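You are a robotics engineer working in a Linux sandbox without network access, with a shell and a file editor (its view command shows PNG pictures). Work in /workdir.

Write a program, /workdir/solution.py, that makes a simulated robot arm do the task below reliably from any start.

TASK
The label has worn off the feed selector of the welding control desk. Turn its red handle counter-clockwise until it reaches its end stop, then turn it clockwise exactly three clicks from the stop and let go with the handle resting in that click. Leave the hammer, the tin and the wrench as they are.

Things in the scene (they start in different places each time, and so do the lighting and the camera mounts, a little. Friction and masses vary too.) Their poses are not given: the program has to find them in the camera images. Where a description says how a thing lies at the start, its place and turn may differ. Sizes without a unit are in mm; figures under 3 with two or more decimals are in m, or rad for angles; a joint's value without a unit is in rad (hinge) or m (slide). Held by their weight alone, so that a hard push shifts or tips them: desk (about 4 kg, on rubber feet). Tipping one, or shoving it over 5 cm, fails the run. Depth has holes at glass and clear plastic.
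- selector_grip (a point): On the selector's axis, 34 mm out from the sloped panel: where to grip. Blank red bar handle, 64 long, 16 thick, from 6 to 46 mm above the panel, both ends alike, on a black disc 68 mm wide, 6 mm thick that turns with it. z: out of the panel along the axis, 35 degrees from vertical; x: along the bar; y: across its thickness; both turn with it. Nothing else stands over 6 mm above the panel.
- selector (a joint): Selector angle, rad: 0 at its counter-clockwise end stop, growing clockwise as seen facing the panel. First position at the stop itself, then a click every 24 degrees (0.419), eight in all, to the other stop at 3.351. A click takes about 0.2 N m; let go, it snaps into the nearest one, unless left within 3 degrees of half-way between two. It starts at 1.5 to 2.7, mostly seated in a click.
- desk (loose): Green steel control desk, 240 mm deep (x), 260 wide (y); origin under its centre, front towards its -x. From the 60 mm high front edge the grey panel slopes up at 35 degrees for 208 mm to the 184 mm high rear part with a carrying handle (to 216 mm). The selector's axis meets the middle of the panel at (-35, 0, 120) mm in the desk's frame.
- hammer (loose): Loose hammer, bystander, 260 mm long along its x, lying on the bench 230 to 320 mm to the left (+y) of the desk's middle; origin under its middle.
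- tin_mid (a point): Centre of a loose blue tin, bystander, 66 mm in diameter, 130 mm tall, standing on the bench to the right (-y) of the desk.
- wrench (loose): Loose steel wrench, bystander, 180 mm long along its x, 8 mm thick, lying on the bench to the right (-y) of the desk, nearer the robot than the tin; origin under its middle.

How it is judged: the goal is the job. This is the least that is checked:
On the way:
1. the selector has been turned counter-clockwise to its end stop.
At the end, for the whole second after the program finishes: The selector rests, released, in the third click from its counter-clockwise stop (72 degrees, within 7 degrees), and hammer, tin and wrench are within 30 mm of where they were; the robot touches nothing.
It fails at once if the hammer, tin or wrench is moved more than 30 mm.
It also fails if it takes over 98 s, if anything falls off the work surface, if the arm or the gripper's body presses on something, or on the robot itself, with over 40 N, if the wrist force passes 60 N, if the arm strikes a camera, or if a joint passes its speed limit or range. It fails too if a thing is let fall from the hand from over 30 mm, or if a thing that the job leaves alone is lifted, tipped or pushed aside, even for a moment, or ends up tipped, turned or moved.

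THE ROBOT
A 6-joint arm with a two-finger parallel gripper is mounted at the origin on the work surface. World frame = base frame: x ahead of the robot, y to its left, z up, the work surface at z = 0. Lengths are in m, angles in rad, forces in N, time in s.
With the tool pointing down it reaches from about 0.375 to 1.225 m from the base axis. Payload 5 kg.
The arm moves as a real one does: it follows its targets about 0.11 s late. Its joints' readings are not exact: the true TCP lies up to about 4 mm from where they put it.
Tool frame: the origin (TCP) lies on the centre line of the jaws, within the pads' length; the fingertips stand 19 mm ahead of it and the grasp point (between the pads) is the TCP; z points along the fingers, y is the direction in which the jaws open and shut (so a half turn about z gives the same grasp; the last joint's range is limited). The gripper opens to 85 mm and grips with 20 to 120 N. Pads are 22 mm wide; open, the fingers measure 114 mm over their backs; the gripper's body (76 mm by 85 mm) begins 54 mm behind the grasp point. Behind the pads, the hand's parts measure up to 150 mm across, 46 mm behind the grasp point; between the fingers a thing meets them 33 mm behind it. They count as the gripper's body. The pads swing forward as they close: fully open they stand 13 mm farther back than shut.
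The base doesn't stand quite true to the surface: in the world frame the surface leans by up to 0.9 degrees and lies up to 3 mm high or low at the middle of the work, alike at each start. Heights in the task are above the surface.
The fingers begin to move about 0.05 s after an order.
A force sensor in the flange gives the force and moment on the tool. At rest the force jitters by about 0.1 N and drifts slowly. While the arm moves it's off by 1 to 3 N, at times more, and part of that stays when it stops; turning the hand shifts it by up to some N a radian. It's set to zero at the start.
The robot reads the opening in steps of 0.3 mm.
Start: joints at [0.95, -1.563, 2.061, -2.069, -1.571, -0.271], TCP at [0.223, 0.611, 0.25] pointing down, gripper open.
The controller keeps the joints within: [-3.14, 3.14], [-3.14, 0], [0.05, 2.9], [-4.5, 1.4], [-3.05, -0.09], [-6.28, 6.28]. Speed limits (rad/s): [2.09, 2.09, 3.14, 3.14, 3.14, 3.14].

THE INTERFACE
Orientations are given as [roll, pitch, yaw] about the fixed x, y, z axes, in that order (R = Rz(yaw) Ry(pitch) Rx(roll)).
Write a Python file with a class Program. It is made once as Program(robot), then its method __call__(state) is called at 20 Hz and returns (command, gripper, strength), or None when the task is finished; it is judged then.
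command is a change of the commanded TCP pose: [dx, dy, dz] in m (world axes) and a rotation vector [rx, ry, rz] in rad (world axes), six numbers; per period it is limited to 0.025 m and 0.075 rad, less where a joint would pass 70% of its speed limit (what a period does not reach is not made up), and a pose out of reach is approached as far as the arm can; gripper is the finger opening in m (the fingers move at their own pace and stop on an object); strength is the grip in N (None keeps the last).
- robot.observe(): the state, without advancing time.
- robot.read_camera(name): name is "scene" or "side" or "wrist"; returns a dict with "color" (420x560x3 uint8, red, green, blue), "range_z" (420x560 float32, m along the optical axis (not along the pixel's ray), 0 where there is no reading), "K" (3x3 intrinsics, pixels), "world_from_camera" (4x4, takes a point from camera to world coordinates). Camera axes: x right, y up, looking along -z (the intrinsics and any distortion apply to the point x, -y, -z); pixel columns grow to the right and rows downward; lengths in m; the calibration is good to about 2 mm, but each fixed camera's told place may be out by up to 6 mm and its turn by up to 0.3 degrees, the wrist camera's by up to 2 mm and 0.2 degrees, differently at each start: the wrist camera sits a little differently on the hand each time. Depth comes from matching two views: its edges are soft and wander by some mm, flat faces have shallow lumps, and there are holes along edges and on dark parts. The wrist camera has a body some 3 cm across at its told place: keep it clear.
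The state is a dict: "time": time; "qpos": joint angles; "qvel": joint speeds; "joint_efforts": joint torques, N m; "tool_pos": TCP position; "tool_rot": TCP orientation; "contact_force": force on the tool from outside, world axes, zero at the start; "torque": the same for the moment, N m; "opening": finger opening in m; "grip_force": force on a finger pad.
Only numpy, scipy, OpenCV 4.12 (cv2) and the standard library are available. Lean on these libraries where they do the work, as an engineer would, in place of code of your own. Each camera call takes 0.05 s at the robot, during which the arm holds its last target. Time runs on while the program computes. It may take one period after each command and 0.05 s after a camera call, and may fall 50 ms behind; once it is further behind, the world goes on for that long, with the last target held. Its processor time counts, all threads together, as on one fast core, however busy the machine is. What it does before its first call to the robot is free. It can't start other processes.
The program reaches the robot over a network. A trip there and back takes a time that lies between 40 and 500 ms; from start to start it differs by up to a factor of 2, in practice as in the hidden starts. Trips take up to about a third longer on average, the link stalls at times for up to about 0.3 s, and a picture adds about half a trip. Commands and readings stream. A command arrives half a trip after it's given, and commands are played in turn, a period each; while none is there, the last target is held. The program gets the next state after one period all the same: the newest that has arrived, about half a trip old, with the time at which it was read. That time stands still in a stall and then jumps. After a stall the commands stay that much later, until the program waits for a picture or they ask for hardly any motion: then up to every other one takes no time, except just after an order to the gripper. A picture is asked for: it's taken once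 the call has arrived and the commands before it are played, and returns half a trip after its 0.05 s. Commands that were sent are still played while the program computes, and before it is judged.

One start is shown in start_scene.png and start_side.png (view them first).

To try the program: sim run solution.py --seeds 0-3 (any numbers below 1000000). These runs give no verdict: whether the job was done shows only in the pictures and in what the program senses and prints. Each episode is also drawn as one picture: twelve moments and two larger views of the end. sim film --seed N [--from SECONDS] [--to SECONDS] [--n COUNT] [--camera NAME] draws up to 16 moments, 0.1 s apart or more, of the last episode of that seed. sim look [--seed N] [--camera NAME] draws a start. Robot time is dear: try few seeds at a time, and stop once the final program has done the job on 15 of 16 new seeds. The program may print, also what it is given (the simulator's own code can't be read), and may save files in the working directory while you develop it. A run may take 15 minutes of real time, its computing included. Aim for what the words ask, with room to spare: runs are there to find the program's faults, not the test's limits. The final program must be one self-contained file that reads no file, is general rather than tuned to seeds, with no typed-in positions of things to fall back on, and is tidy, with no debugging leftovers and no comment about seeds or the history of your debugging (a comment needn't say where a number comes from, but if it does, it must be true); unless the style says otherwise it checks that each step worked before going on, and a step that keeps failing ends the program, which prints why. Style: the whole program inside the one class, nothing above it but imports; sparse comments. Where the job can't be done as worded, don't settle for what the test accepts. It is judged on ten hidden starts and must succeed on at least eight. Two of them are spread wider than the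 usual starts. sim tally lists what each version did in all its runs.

View /workdir/start_scene.png

View /workdir/start_side.png

```bash
cd /workdir; ls -la; sim --help; sim run --help; sim look --help; sim film --help; nproc; python3 -c "import numpy,scipy,cv2;print(numpy.__version__,scipy.__version__,cv2.__version__)"; python3 -c "import matplotlib"
```

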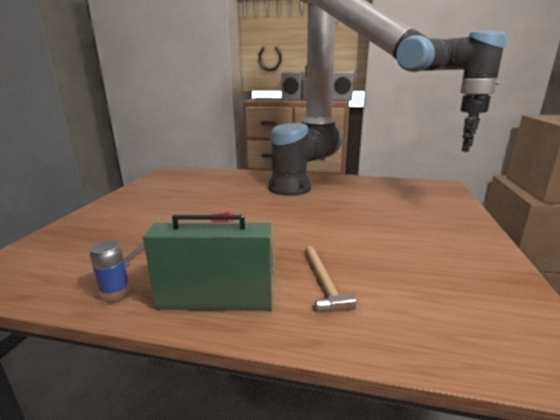

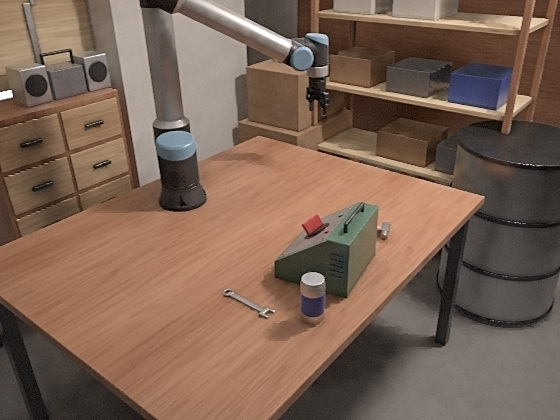

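```text
total 628
drwxr-xr-x  3 agent agent   4096 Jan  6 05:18 .
drwxr-xr-x 23 root  root    4096 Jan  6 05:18 ..
drwxr-xr-x  2 agent agent   4096 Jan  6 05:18 pics
-rw-r--r--  1 agent agent 281878 Jan  1  1970 start_scene.png
-rw-r--r--  1 agent agent 346428 Jan  1  1970 start_side.png
usage: sim [-h] {run,look,film,tally} ...

positional arguments:
  {run,look,film,tally}

options:
  -h, --help            show this help message and exit
usage: sim run [-h] [--seeds SEEDS] [--film] program

positional arguments:
  program

options:
  -h, --help     show this help message and exit
  --seeds SEEDS
  --film
usage: sim look [-h] [--seed SEED] [--camera CAMERA]

options:
  -h, --help       show this help message and exit
  --seed SEED
  --camera CAMERA
usage: sim film [-h] [--seed SEED] [--from START] [--to STOP] [--n N]
                [--camera CAMERA]

options:
  -h, --help       show this help message and exit
  --seed SEED
  --from START
  --to STOP
  --n N
  --camera CAMERA
4
2.3.5 1.16.1 4.12.0
Traceback (most recent call last):
  File "<string>", line 1, in <module>
    import matplotlib
ModuleNotFoundError: No module named 'matplotlib'
```

```bash
cd /workdir; mkdir -p dev; cat > dev/grab.py <<'E'
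import numpy as np, pickle, time
class Program:
    def __init__(s, robot):
        s.r=robot
    def __call__(s, st):
        print(st)
        d={'st':st}
        for c in ('scene','side','wrist'):
            d[c]=s.r.read_camera(c)
            print(c, s.r.observe()['time'], d[c]['K'], d[c]['world_from_camera'], d[c].keys())
        pickle.dump(d,open('/workdir/dev/g_%d.pkl'%int(time.time()*1000),'wb'))
        return None
E
sim run dev/grab.py --seeds 0-3; ls dev pics; sim look --seed 1 --camera wrist
```

```text
seed 0: ran (2.21 s)
  peaks (forces smoothed over 0.04 s; joint_speed as a share of its limit): {'wrist_N': 0.02, 'joint_speed': 0.0}
  printed:
    {'time': 0.0, 'qpos': array([ 0.94999436, -1.56330287,  2.06121042, -2.06879779, -1.57080071,
           -0.27101443]), 'qvel': array([ 5.18046122e-04, -2.10499336e-04, -6.43004511e-04, -6.80582866e-04,
            6.95313804e-05, -2.53881608e-04]), 'joint_efforts': array([-2.31412932e-01, -4.14346461e+01, -4.16719991e+01, -4.15292223e+00,
           -3.37341150e-03,  2.22265103e-03]), 'tool_pos': array([0.22277256, 0.61064511, 0.2503412 ]), 'tool_rot': array([ 3.14156329e+00, -8.93075479e-05,  1.22100879e+00]), 'contact_force': array([0., 0., 0.]), 'torque': array([-3.11766288e-05, -4.38665128e-04,  2.65353098e-04]), 'grip_force': 0.0, 'opening': 0.085408}
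    scene 0.2167 [[344.57730436   0.         274.87994368]
     [  0.         344.57730436 208.27384478]
     [  0.           0.           1.        ]] [[-2.57730444e-01 -3.86388857e-01  8.85595093e-01  1.37742752e+00]
     [ 9.66216850e-01 -1.02945487e-01  2.36277855e-01  2.75675810e-01]
     [-1.27111631e-04  9.16572898e-01  3.99867610e-01  5.10319528e-01]
     [ 0.00000000e+00  0.00000000e+00  0.00000000e+00  1.00000000e+00]] dict_keys(['color', 'range_z', 'K', 'world_from_camera'])
    side 0.5333 [[516.32714857   0.         286.98633309]
     [  0.         516.32714857 204.59625216]
     [  0.           0.           1.        ]] [[ 0.76763858 -0.30167564  0.56544037  1.4801651 ]
     [ 0.64087855  0.35805627 -0.67902164 -1.15874936]
     [ 0.00238482  0.88362182  0.46819526  0.93388547]
     [ 0.          0.          0.          1.        ]] dict_keys(['color', 'range_z', 'K', 'world_from_camera'])
    wrist 0.8333 [[438.98552947   0.         279.20198495]
     [  0.         438.98552947 212.46717864]
     [  0.           0.           1.        ]] [[ 0.93914288  0.32500017  0.11129037  0.25308721]
     [-0.34352492  0.8895576   0.30112771  0.68681078]
     [-0.00113264 -0.32103296  0.94706735  0.37267857]
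     [ 0.          0.          0.          1.        ]] dict_keys(['color', 'range_z', 'K', 'world_from_camera'])
seed 1: ran (2.71 s)
  peaks (forces smoothed over 0.04 s; joint_speed as a share of its limit): {'wrist_N': 0.02, 'joint_speed': 0.0}
  printed:
    {'time': 0.0, 'qpos': array([ 0.95000106, -1.56329672,  2.06120107, -2.06880446, -1.57079881,
           -0.27099669]), 'qvel': array([-6.60266225e-07,  1.55152492e-04, -5.32373380e-04, -3.99619405e-04,
            1.51292935e-03,  4.00606734e-04]), 'joint_efforts': array([-2.30238216e-01, -4.14417496e+01, -4.16693179e+01, -4.15211775e+00,
            2.61267937e-03,  5.10038376e-03]), 'tool_pos': array([0.2227723 , 0.61065285, 0.25034397]), 'tool_rot': array([ 3.14156248e+00, -9.93365705e-05,  1.22099775e+00]), 'contact_force': array([0., 0., 0.]), 'torque': array([0.00508438, 0.00338939, 0.00191585]), 'grip_force': 0.0, 'opening': 0.085408}
    scene 0.325 [[344.57730436   0.         274.87994368]
     [  0.         344.57730436 208.27384478]
     [  0.           0.           1.        ]] [[-2.26532491e-01 -3.66092237e-01  9.02584902e-01  1.38007078e+00]
     [ 9.74003483e-01 -8.56162616e-02  2.09730948e-01  2.53907472e-01]
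     [ 4.95073271e-04  9.26631712e-01  3.75969979e-01  4.72134285e-01]
     [ 0.00000000e+00  0.00000000e+00  0.00000000e+00  1.00000000e+00]] dict_keys(['color', 'range_z', 'K', 'world_from_camera'])
    side 0.7667 [[516.32714857   0.         286.98633309]
     [  0.         516.32714857 204.59625216]
     [  0.           0.           1.        ]] [[ 0.77922946 -0.27625837  0.56256801  1.47978809]
     [ 0.62584461  0.39091401 -0.67491092 -1.14428751]
     [-0.03346593  0.87799063  0.47750652  0.94817206]
     [ 0.          0.          0.          1.        ]] dict_keys(['color', 'range_z', 'K', 'world_from_camera'])
    wrist 1.275 [[438.98552947   0.         279.20198495]
     [  0.         438.98552947 212.46717864]
     [  0.           0.           1.        ]] [[ 0.93914293  0.32500003  0.11129029  0.25308496]
     [-0.34352477  0.88955763  0.30112782  0.68681197]
     [-0.00113258 -0.32103303  0.94706732  0.37268026]
     [ 0.          0.          0.          1.        ]] dict_keys(['color', 'range_z', 'K', 'world_from_camera'])
seed 2: ran (2.45 s)
  peaks (forces smoothed over 0.04 s; joint_speed as a share of its limit): {'wrist_N': 0.02, 'joint_speed': 0.0}
  printed:
    {'time': 0.0, 'qpos': array([ 0.95001009, -1.56329649,  2.06120538, -2.06879841, -1.57080611,
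           -0.27099131]), 'qvel': array([-9.41993953e-05, -3.13167224e-04,  5.85152387e-04, -9.77662986e-05,
            1.14947527e-03, -8.05428152e-04]), 'joint_efforts': array([-2.31393472e-01, -4.14465247e+01, -4.16722108e+01, -4.15303022e+00,
           -2.88187314e-03, -3.84630426e-03]), 'tool_pos': array([0.22276609, 0.61065049, 0.25034041]), 'tool_rot': array([ 3.14155828e+00, -8.71772910e-05,  1.22100140e+00]), 'contact_force': array([0., 0., 0.]), 'torque': array([-7.80509750e-05,  7.38649081e-04,  5.57010436e-04]), 'grip_force': 0.0, 'opening': 0.085408}
    scene 0.2583 [[344.57730436   0.         274.87994368]
     [  0.         344.57730436 208.27384478]
     [  0.           0.           1.        ]] [[-0.2650539  -0.38391572  0.88450842  1.39667976]
     [ 0.96377002 -0.07704069  0.25536656  0.2817003 ]
     [-0.0298961   0.9201486   0.3904264   0.49595674]
     [ 0.          0.          0.          1.        ]] dict_keys(['color', 'range_z', 'K', 'world_from_camera'])
    side 0.6667 [[516.32714857   0.         286.98633309]
     [  0.         516.32714857 204.59625216]
     [  0.           0.           1.        ]] [[ 0.76497865 -0.32237726  0.55756665  1.47614683]
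     [ 0.64404289  0.37744919 -0.66538776 -1.14015484]
     [ 0.0040528   0.86810427  0.49636535  0.96990582]
     [ 0.          0.          0.          1.        ]] dict_keys(['color', 'range_z', 'K', 'world_from_camera'])
    wrist 1.0417 [[438.98552947   0.         279.20198495]
     [  0.         438.98552947 212.46717864]
     [  0.           0.           1.        ]] [[ 0.93914291  0.32500011  0.11129029  0.25308233]
     [-0.34352484  0.88955761  0.30112778  0.68680935]
     [-0.00113257 -0.321033    0.94706733  0.37268343]
     [ 0.          0.          0.          1.        ]] dict_keys(['color', 'range_z', 'K', 'world_from_camera'])
seed 3: ran (2.74 s)
  peaks (forces smoothed over 0.04 s; joint_speed as a share of its limit): {'wrist_N': 0.02, 'joint_speed': 0.0}
  printed:
    {'time': 0.0, 'qpos': array([ 0.95000359, -1.5632977 ,  2.06119868, -2.06879918, -1.57078979,
           -0.27100022]), 'qvel': array([-2.17728155e-04,  3.97702851e-04,  1.90245289e-04,  5.15472558e-05,
            5.46790747e-04, -6.29280191e-04]), 'joint_efforts': array([-2.35927397e-01, -4.14545472e+01, -4.16734312e+01, -4.14695278e+00,
           -3.25605642e-04, -7.21031516e-04]), 'tool_pos': array([0.22276866, 0.61065467, 0.25034543]), 'tool_rot': array([ 3.14157169e+00, -9.98971963e-05,  1.22100381e+00]), 'contact_force': array([0., 0., 0.]), 'torque': array([-0.00400265,  0.00062692,  0.00305132]), 'grip_force': 0.0, 'opening': 0.085408}
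    scene 0.3417 [[344.57730436   0.         274.87994368]
     [  0.         344.57730436 208.27384478]
     [  0.           0.           1.        ]] [[-0.25365303 -0.38476084  0.88747915  1.39590888]
     [ 0.96717297 -0.08629322  0.23901869  0.26627206]
     [-0.01538159  0.91897365  0.39401882  0.49737763]
     [ 0.          0.          0.          1.        ]] dict_keys(['color', 'range_z', 'K', 'world_from_camera'])
    side 0.825 [[516.32714857   0.         286.98633309]
     [  0.         516.32714857 204.59625216]
     [  0.           0.           1.        ]] [[ 0.76534979 -0.30333158  0.56765276  1.45971399]
     [ 0.6436069   0.36500296 -0.67271316 -1.13488922]
     [-0.00313979  0.88020611  0.47458124  0.93444026]
     [ 0.          0.          0.          1.        ]] dict_keys(['color', 'range_z', 'K', 'world_from_camera'])
    wrist 1.3083 [[438.98552947   0.         279.20198495]
     [  0.         438.98552947 212.46717864]
     [  0.           0.           1.        ]] [[ 0.93914287  0.32500027  0.11129012  0.25308626]
     [-0.34352494  0.8895576   0.30112771  0.6868107 ]
     [-0.00113238 -0.32103287  0.94706738  0.3726797 ]
     [ 0.          0.          0.          1.        ]] dict_keys(['color', 'range_z', 'K', 'world_from_camera'])
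4 run
dev:
g_1799212731773.pkl
g_1799212731852.pkl
g_1799212732062.pkl
g_1799212732151.pkl
grab.py

pics:
picture: /workdir/pics/look_1.png
```

```bash
cd /workdir; cat > dev/v.py <<'E'
import numpy as np,pickle,glob,cv2
from scipy.spatial.transform import Rotation as Ro
np.set_printoptions(precision=4,suppress=True)
def cloud(c):
    z=c['range_z'];K=c['K'];v,u=np.mgrid[:420,:560]
    p=np.stack([(u-K[0,2])/K[0,0]*z,-(v-K[1,2])/K[1,1]*z,-z],-1)
    T=c['world_from_camera'];return p@T[:3,:3].T+T[:3,3]
if __name__=='__main__':
  rows=[]
  for f in sorted(glob.glob('dev/g_*.pkl')):
    d=pickle.load(open(f,'rb'));st=d['st']
    R=Ro.from_euler('xyz',st['tool_rot']).as_matrix();T=d['wrist']['world_from_camera']
    print(R.T@T[:3,:3],R.T@(T[:3,3]-st['tool_pos']))
    row=[]
    for c in('scene','side','wrist'):
        P=cloud(d[c]);im=d[c]['color'][...,::-1]
        hsv=cv2.cvtColor(d[c]['color'],cv2.COLOR_RGB2HSV)
        red=((hsv[...,0]<5)|(hsv[...,0]>170))&(hsv[...,1]>120)&(P[...,2]>.08)&(P[...,0]>.3)&(d[c]['range_z']>0)&(P[...,2]<.25)
        if red.any():print(c,red.sum(),np.median(P[red],0))
        h=cv2.applyColorMap(np.clip((P[...,2]+.02)/.26*255,0,255).astype('u1'),cv2.COLORMAP_JET);h[d[c]['range_z']==0]=0
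        row+=[im] if c=='wrist' else [im,h]
    rows.append(cv2.resize(np.hstack(row),None,fx=.7,fy=.7))
  cv2.imwrite('dev/o.png',np.vstack(rows))
E
python3 dev/v.py
```

View /workdir/dev/o.png

```text
[[-0.0009  0.947   0.3211]
 [ 1.      0.0005  0.0014]
 [ 0.0012  0.3211 -0.947 ]] [ 0.082   0.0024 -0.1223]
scene 32 [ 0.4479 -0.137   0.1638]
side 59 [ 0.4393 -0.1498  0.1695]
[[-0.0009  0.947   0.3211]
 [ 1.      0.0005  0.0014]
 [ 0.0012  0.3211 -0.947 ]] [ 0.0819  0.0024 -0.1223]
scene 2 [ 0.5901 -0.0049  0.1961]
side 173 [ 0.4876 -0.0512  0.1421]
[[-0.0009  0.947   0.3211]
 [ 1.      0.0005  0.0014]
 [ 0.0012  0.3211 -0.947 ]] [ 0.0819  0.0024 -0.1223]
scene 17 [0.5804 0.0346 0.2051]
side 84 [ 0.4646 -0.0096  0.1327]
[[-0.0009  0.947   0.3211]
 [ 1.      0.0004  0.0014]
 [ 0.0012  0.3211 -0.947 ]] [ 0.0819  0.0024 -0.1223]
scene 2 [0.725  0.118  0.2048]
side 103 [0.5972 0.0728 0.1354]
```

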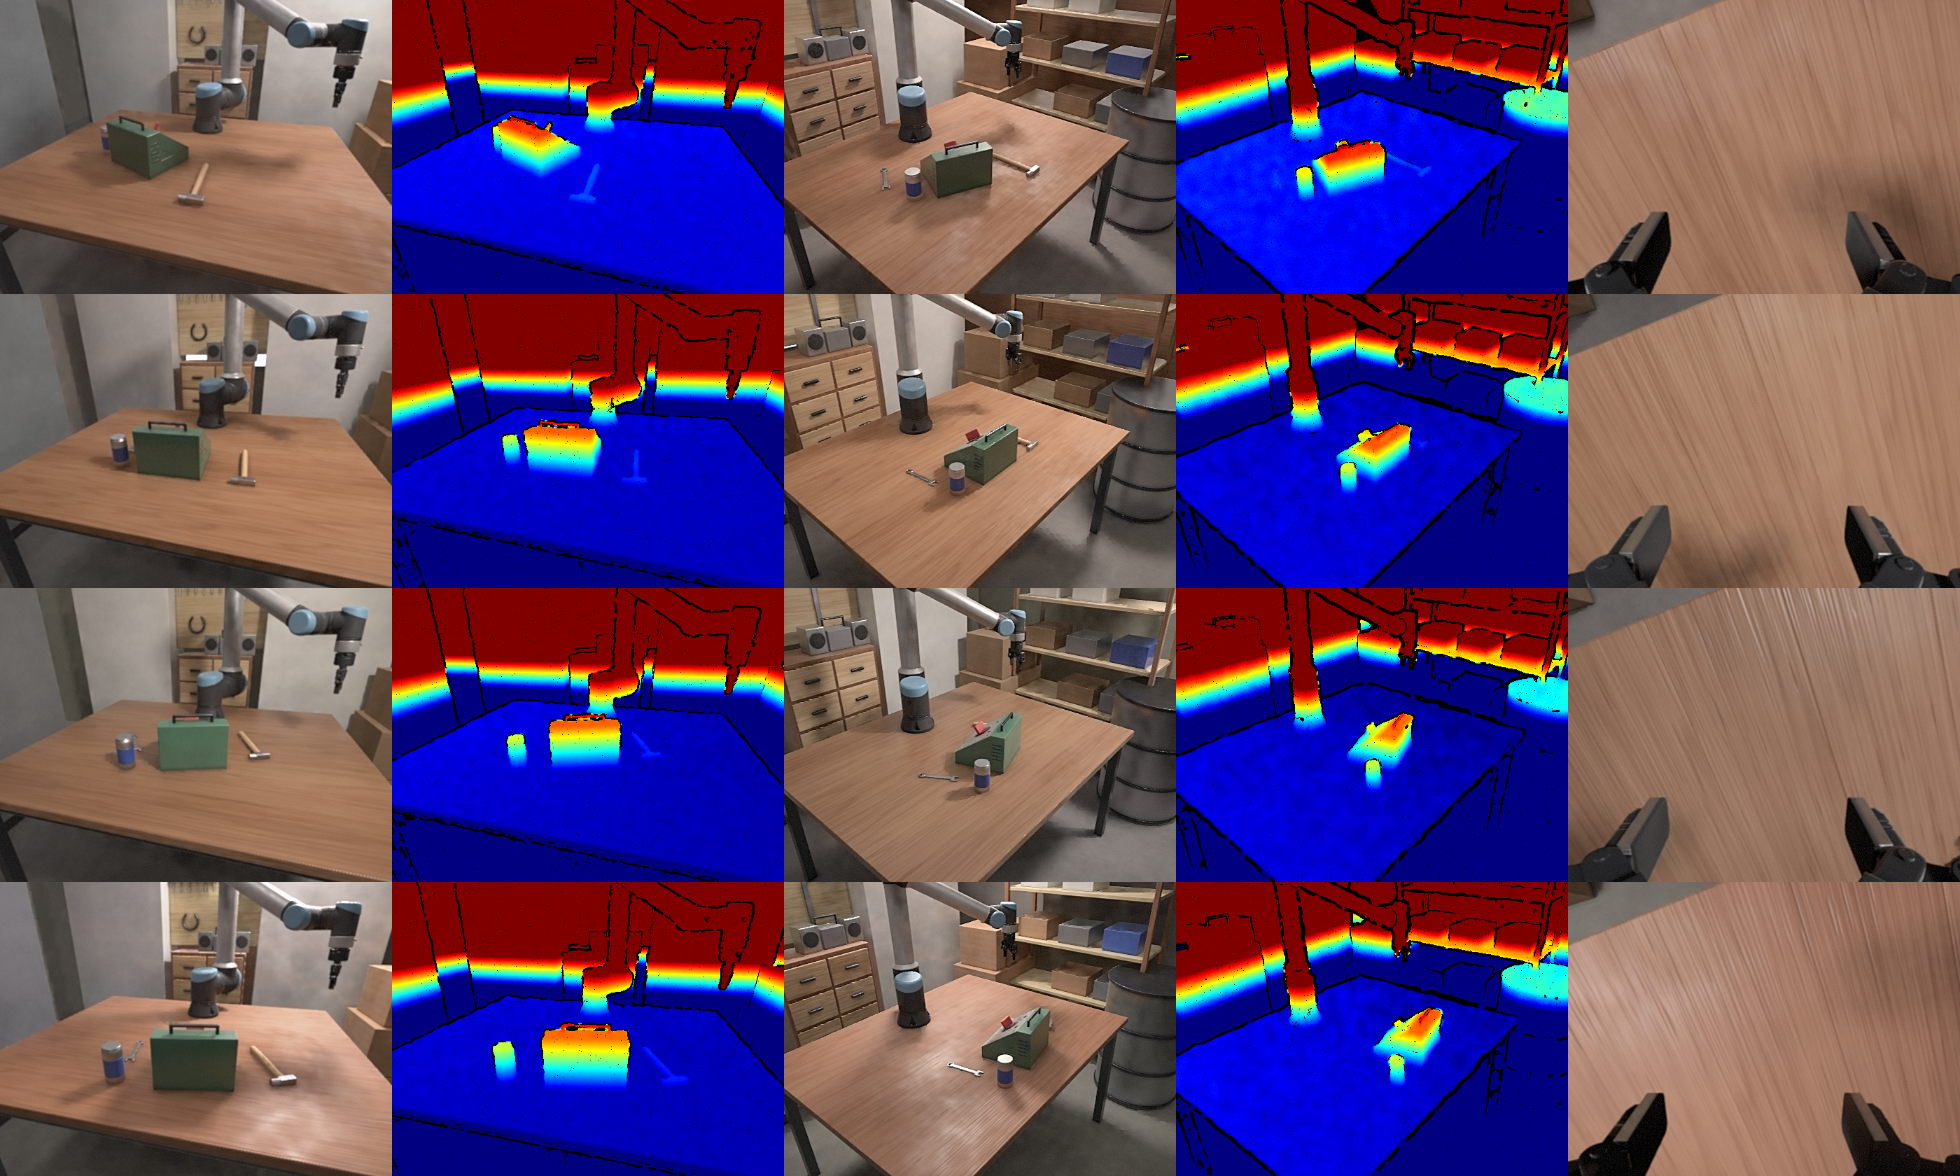

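```bash
cd /workdir; cat > dev/c.py <<'E'
from v import *
from scipy.optimize import least_squares
import time
def fk(q,L=0):
    T=np.diag([-1.,-1,1,1])
    for th,d,a,al in zip(q,[.1807,0,0,.17415,.11985,.11655+L],[0,-.6127,-.57155,0,0,0],np.array([1,0,0,1,-1,0])*np.pi/2):
        c,s,ca,sa=np.cos(th),np.sin(th),np.cos(al),np.sin(al)
        T=T@np.array([[c,-s*ca,s*sa,a*c],[s,c*ca,-c*sa,a*s],[0,sa,ca,d],[0,0,0,1]])
    return T
def sdf(x,P):
    c,s=np.cos(x[2]),np.sin(x[2]);dx,dy=P[:,0]-x[0],P[:,1]-x[1]
    a,b,z=c*dx+s*dy,-s*dx+c*dy,P[:,2]
    t=np.radians(35)
    return np.max([abs(a)-.12,abs(b)-.13,z-.184,-(a+.035)*np.sin(t)+(z-.12)*np.cos(t)],0)
for f in sorted(glob.glob('dev/g_*.pkl')):
    d=pickle.load(open(f,'rb'));st=d['st']
    T=fk(st['qpos']);R=Ro.from_euler('xyz',st['tool_rot']).as_matrix()
    print(T[:3,:3].T@(st['tool_pos']-T[:3,3]),Ro.from_matrix(T[:3,:3].T@R).as_rotvec())
    A=[];G=[]
    for c in('scene','side'):
        P=cloud(d[c]);hsv=cv2.cvtColor(d[c]['color'],cv2.COLOR_RGB2HSV)
        m=(d[c]['range_z']>0)&(P[...,2]>.03)&(P[...,2]<.19)&(P[...,0]>.2)&(P[...,0]<1.25)&(abs(P[...,1])<.7)
        g=m&(hsv[...,0]>35)&(hsv[...,0]<90)&(hsv[...,1]>50)
        print(c,g.sum(),np.percentile(hsv[g],[5,50,95],axis=0).tolist())
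        A.append(P[m]);G.append(P[g])
    A=np.vstack(A);G=np.vstack(G);m=np.median(G,0)
    A=A[np.linalg.norm(A[:,:2]-m[:2],axis=1)<.3][::8]
    t=time.time()
    for y in np.radians([-90,-60,-30,0,30,60,90,180]):
        r=least_squares(sdf,[m[0]-.08*np.cos(y),m[1]-.08*np.sin(y),y],args=(A,),loss='cauchy',f_scale=.006,x_scale=[1,1,8])
        print('  ',r.x,r.cost,(abs(r.fun)<.01).mean())
    print(time.time()-t)
E
python3 dev/c.py
```

```text
[0.0001 0.0004 0.1535] [-0.     -0.     -1.5708]
scene 1051 [[36.0, 51.0, 63.5], [43.0, 54.0, 76.0], [51.0, 58.0, 83.0]]
side 140 [[36.0, 57.95, 41.0], [37.0, 69.0, 49.0], [39.0, 81.0, 55.0]]
   [ 0.4748 -0.1678 -0.4086] 0.013690558509245426 0.9255740300870943
   [ 0.4692 -0.1547  4.316 ] 0.04358620560924731 0.5328582739509106
   [ 0.4692 -0.1547  4.316 ] 0.04358620602326884 0.5328582739509106
   [ 0.4748 -0.1678 -0.4085] 0.013690538445065384 0.9255740300870943
   [ 0.4689 -0.1562  1.1544] 0.03480772002769877 0.6682501979414094
   [ 0.4689 -0.1562  1.1544] 0.03480772002927927 0.6682501979414094
   [ 0.4689 -0.1562  1.1544] 0.03480772002770872 0.6682501979414094
   [ 0.4692 -0.1547  4.316 ] 0.04358620602055889 0.5328582739509106
0.05144309997558594
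[0.0001 0.0004 0.1535] [ 0.      0.     -1.5708]
scene 1952 [[36.0, 53.0, 51.0], [48.0, 59.0, 56.0], [60.0, 67.0, 62.0]]
side 446 [[36.0, 51.0, 48.0], [41.0, 57.0, 65.0], [65.0, 74.0, 115.0]]
   [ 0.5287 -0.0462  0.0286] 0.026288780754635036 0.8484076433121019
   [ 0.5287 -0.0462  0.0286] 0.026288780754635706 0.8484076433121019
   [ 0.5287 -0.0462  0.0286] 0.02628878075464373 0.8484076433121019
   [ 0.5287 -0.0462  0.0286] 0.02628878075463875 0.8484076433121019
   [ 0.5287 -0.0462  0.0286] 0.02628878075464636 0.8484076433121019
   [ 0.5287 -0.0462  0.0286] 0.02628878075463492 0.8484076433121019
   [ 0.6178 -0.0939  2.4657] 0.0738745682670161 0.24394904458598726
   [ 0.7679 -0.0477  3.1657] 0.060802054141239875 0.5726114649681529
0.04552483558654785
[0.0001 0.0004 0.1535] [-0.      0.     -1.5708]
scene 5112 [[57.0, 52.0, 96.0], [61.0, 56.0, 103.0], [67.0, 64.0, 109.0]]
side 1523 [[39.0, 51.0, 43.0], [44.0, 57.0, 61.0], [70.0, 68.0, 139.0]]
   [ 0.4942  0.0132 -1.2451] 0.054284998216080974 0.5909694555112882
   [0.5014 0.0233 0.3199] 0.030624023749338015 0.8333333333333334
   [0.5014 0.0233 0.3199] 0.030624023749330466 0.8333333333333334
   [0.5014 0.0233 0.3199] 0.030624023749623062 0.8333333333333334
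   [0.5014 0.0233 0.3199] 0.030624023749326882 0.8333333333333334
   [0.5014 0.0233 0.3199] 0.030624023749428627 0.8333333333333334
   [0.5014 0.0233 0.3199] 0.030624023749327295 0.8333333333333334
   [ 0.6168 -0.0224  2.7489] 0.07334673423767821 0.21912350597609562
0.12081217765808105
[0.0001 0.0004 0.1535] [ 0.     -0.     -1.5708]
scene 5838 [[37.0, 53.0, 51.0], [50.0, 59.0, 55.0], [65.0, 66.0, 59.0]]
side 764 [[37.0, 51.0, 47.0], [40.0, 56.0, 56.0], [45.0, 68.0, 64.0]]
   [0.6407 0.0901 0.1952] 0.03574771942722381 0.8454825462012321
   [0.6407 0.0901 0.1952] 0.03574771942721914 0.8454825462012321
   [0.6407 0.0901 0.1952] 0.0357477194272797 0.8454825462012321
   [0.6407 0.0901 0.1952] 0.03574771942727431 0.8454825462012321
   [0.6407 0.0901 0.1952] 0.0357477194272243 0.8454825462012321
   [0.6407 0.0901 0.1952] 0.03574771942721912 0.8454825462012321
   [0.6407 0.0901 0.1951] 0.03574774387745915 0.8454825462012321
   [0.878  0.1241 3.3316] 0.07901561980053791 0.5708418891170431
0.03948664665222168
```

```bash
cd /workdir; cat > dev/look.py <<'E'
import pickle,time
import cv2
import numpy as np
from scipy import ndimage
from scipy.optimize import least_squares
from scipy.spatial.transform import Rotation as Rot

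class Program:
    DT=0.05; SLOPE=np.radians(35)
    def __init__(self, robot):
        self.robot=robot; self.steps=self.run(); self.grip=0.085
    def __call__(self,state):
        self.state=state
        c=next(self.steps,None)
        return None if c is None else (c,self.grip,20)
    @staticmethod
    def fk(q):
        T=np.diag([-1.,-1,1,1])
        for th,d,a,al in zip(np.asarray(q)-[0,0,0,0,0,np.pi/2],[.1807,0,0,.17415,.11985,.27],[0,-.6127,-.57155,0,0,0],np.array([1,0,0,1,-1,0])*np.pi/2):
            c,s,ca,sa=np.cos(th),np.sin(th),np.cos(al),np.sin(al)
            T=T@np.array([[c,-s*ca,s*sa,a*c],[s,c*ca,-c*sa,a*s],[0,sa,ca,d],[0,0,0,1]])
        return T[:3,3],T[:3,:3]
    def ik(self,p,R,q0):
        def e(q):
            a,B=self.fk(q);return np.r_[a-p,.3*Rot.from_matrix(B@R.T).as_rotvec()]
        r=least_squares(e,q0);print('ik',r.x,r.cost);return r.x
    def cloud(self,c):
        z=c['range_z'];K=c['K'];v,u=np.indices(z.shape)
        p=np.stack([(u-K[0,2])/K[0,0]*z,-(v-K[1,2])/K[1,1]*z,-z],-1)
        T=c['world_from_camera'];return p@T[:3,:3].T+T[:3,3]
    def sdf(self,x,P):
        c,s=np.cos(x[2]),np.sin(x[2]);dx,dy=P[:,0]-x[0],P[:,1]-x[1]
        a,b,z=c*dx+s*dy,-s*dx+c*dy,P[:,2];t=self.SLOPE
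        return np.max([abs(a)-.12,abs(b)-.13,z-.184,-(a+.035)*np.sin(t)+(z-.12)*np.cos(t)],0)
    def movej(self,q):
        q0=self.q;n=int(max(8,1.5*np.max(abs(q-q0)/[.8,.8,.8,.8,.8,1.2])/self.DT))
        for s in np.linspace(0,1,n+1)[1:]:
            p,R=self.fk(q0+(q-q0)*s*s*(3-2*s));a,B=self.fk(self.q)
            self.q=q0+(q-q0)*s*s*(3-2*s)
            yield np.r_[p-a,Rot.from_matrix(R@B.T).as_rotvec()]
    def run(self):
        self.q=self.state['qpos'].copy()
        A=[];out={}
        for n in('scene','side'):
            c=out[n]=self.robot.read_camera(n);P=self.cloud(c)
            A.append(P[(c['range_z']>0)&(P[...,2]>.04)&(P[...,2]<.19)&(P[...,0]>.2)&(P[...,0]<1.1)&(abs(P[...,1])<.55)])
        A=np.vstack(A);m=np.median(A,0);A=A[np.linalg.norm(A[:,:2]-m[:2],axis=1)<.3][::8]
        x=min((least_squares(self.sdf,[m[0]-.08*np.cos(y),m[1]-.08*np.sin(y),y],args=(A,),loss='cauchy',f_scale=.006,x_scale=[1,1,8]) for y in np.radians([-60,-30,0,30,60])),key=lambda r:r.cost).x
        print(x);out['x']=x
        D=Rot.from_euler('z',x[2]).as_matrix();c=np.r_[x[:2],0]+D@[-.035,0,.12]
        Pn=D@Rot.from_euler('y',-self.SLOPE).as_matrix();n=Pn[:,2]
        R=Pn@np.diag([1,-1,-1]);p=c+n*(.034+.07)
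        p0,R0=self.fk(self.q)
        yield from self.movej(self.ik(p0+[0,0,.09],R0,self.q))
        qv=self.ik(np.r_[p[:2],.34],R,self.q+[-1.3,0,0,0,0,0])
        yield from self.movej(qv)
        q=self.ik(p,R,qv);out['w']=[]
        for k in(0,1,2):
            yield from self.movej(q+[0,0,0,0,0,-k*np.pi/2])
            for i in range(20): yield np.zeros(6)
            out['w'].append((self.robot.read_camera('wrist'),self.state))
            print(self.state['time'],self.state['qpos']-self.q,self.state['contact_force'],self.state['torque'])
        pickle.dump(out,open('/workdir/dev/w_%d.pkl'%int(x[0]*1e4),'wb'))
E
sim run dev/look.py --seeds 0-2; python3 - <<'E'
import sys;sys.path.insert(0,'dev')
from v import *
rows=[]
for f in sorted(glob.glob('dev/w_*.pkl')):
    d=pickle.load(open(f,'rb'));r=[w['color'][...,::-1] for w,s in d['w']]
    z=d['w'][0][0]['range_z'];h=cv2.applyColorMap(np.clip((z-.1)/.25*255,0,255).astype('u1'),cv2.COLORMAP_JET);h[z==0]=0
    rows.append(np.hstack(r+[h]))
cv2.imwrite('dev/o.png',np.vstack(rows))
E
```

View /workdir/dev/o.png

```text
seed 0: ran (14.41 s)
  peaks (forces smoothed over 0.04 s; joint_speed as a share of its limit): {'wrist_N': 2.66, 'joint_speed': 0.39}
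  printed:
    [ 0.47495662 -0.16814013 -0.40954974]
    ik [ 0.94999436 -1.62804915  1.95208535 -1.89492643 -1.57080071 -0.27101443] 8.628119897315614e-18
    ik [-1.02249517 -2.48746293  2.57839886 -2.18186624 -1.23452815 -0.52267527] 6.003929421705892e-20
    ik [-1.02249516 -2.35240705  2.80275626 -2.54127951 -1.23452815 -0.52267527] 1.7962767675823308e-22
    6.2333 [-2.18326769e-03  2.93553344e-05  1.28122754e-04  4.98921126e-04
      1.09345488e-03 -1.99677701e-03] [  6.97172116 -12.42100398   6.60307352] [ 0.16584484  0.72439807 -0.30324533]
    9.45 [-2.19017473e-03  1.66500661e-05  1.15888443e-04  5.25308052e-04
      1.10637437e-03 -2.00435449e-03] [ 1.496325   -0.49657934 -0.82540202] [ 0.47472256  1.01982945 -0.01255669]
    12.725 [-2.16542113e-03  2.55507191e-05  1.13284195e-04  5.21559119e-04
      1.08201691e-03 -1.98665396e-03] [-9.91522212 -8.6033766  -5.58441752] [ 0.32799997  1.41928966 -0.27354459]
seed 1: ran (14.13 s)
  peaks (forces smoothed over 0.04 s; joint_speed as a share of its limit): {'wrist_N': 2.67, 'joint_speed': 0.39}
  printed:
    [0.64068436 0.08983529 0.19560094]
    ik [ 0.95000106 -1.6280423   1.95207602 -1.89493384 -1.57079881 -0.27099669] 8.624134977883927e-18
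    ik [-0.34875522 -2.02156155  2.44071863 -2.52963741 -1.2692087  -0.460352  ] 2.085243980098693e-25
    ik [-0.34875522 -1.80257285  2.60820263 -2.91611011 -1.2692087  -0.460352  ] 1.7084330129762667e-22
    5.2917 [-1.38476255e-03  1.16692792e-05  8.53946308e-04 -4.78493565e-04
      7.02193731e-04 -1.24661567e-03] [-9.30024442 -1.12417303 -2.45744069] [-0.19418284  1.15050959 -0.04472557]
    8.7333 [-1.37374381e-03  1.31707099e-05  8.56963831e-04 -4.81310568e-04
      7.15172086e-04 -1.24405621e-03] [-1.37122072  2.55817666  2.96514083] [-0.13631885  1.13821889  0.02046586]
    12.1833 [-1.38229758e-03  2.71615681e-06  8.52197090e-04 -4.77902154e-04
      7.04847883e-04 -1.23772298e-03] [-5.21132423 11.5305388   1.31016896] [-0.04242583  1.23349988 -0.12003561]
seed 2: ran (14.61 s)
  peaks (forces smoothed over 0.04 s; joint_speed as a share of its limit): {'wrist_N': 2.66, 'joint_speed': 0.38}
  printed:
    [ 0.52873845 -0.04586199  0.03018858]
    ik [ 0.95001009 -1.62804285  1.95208075 -1.89492742 -1.57080611 -0.27099131] 8.627671380484311e-18
    ik [-0.84790871 -2.39531201  2.54356292 -2.1395403  -1.11365864 -0.77889035] 1.2088807970201835e-24
    ik [-0.84790871 -2.2422262   2.76015555 -2.50921874 -1.11365864 -0.77889035] 2.837808185279814e-22
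    6.0583 [-0.00247116 -0.00018806  0.00015128  0.0011459   0.00101972 -0.00250723] [-3.09962141 -2.07431138  0.33201755] [-0.00491371  1.15090892 -0.05084084]
    9.4167 [-0.00247652 -0.00017329  0.00014394  0.00117293  0.00100986 -0.00251475] [-0.80844282  0.36539972  1.41375517] [-0.01725378  1.14372584 -0.00551903]
    12.7917 [-0.00244422 -0.00017294  0.00014326  0.00116821  0.00098459 -0.00248434] [-2.75429854  3.32191863  0.03345219] [-0.02705017  1.14480821  0.01161215]
seed 0 drawn, picture: /workdir/pics/film_7_0.png
seed 1 drawn, picture: /workdir/pics/film_7_1.png
seed 2 drawn, picture: /workdir/pics/film_7_2.png
3 run
```

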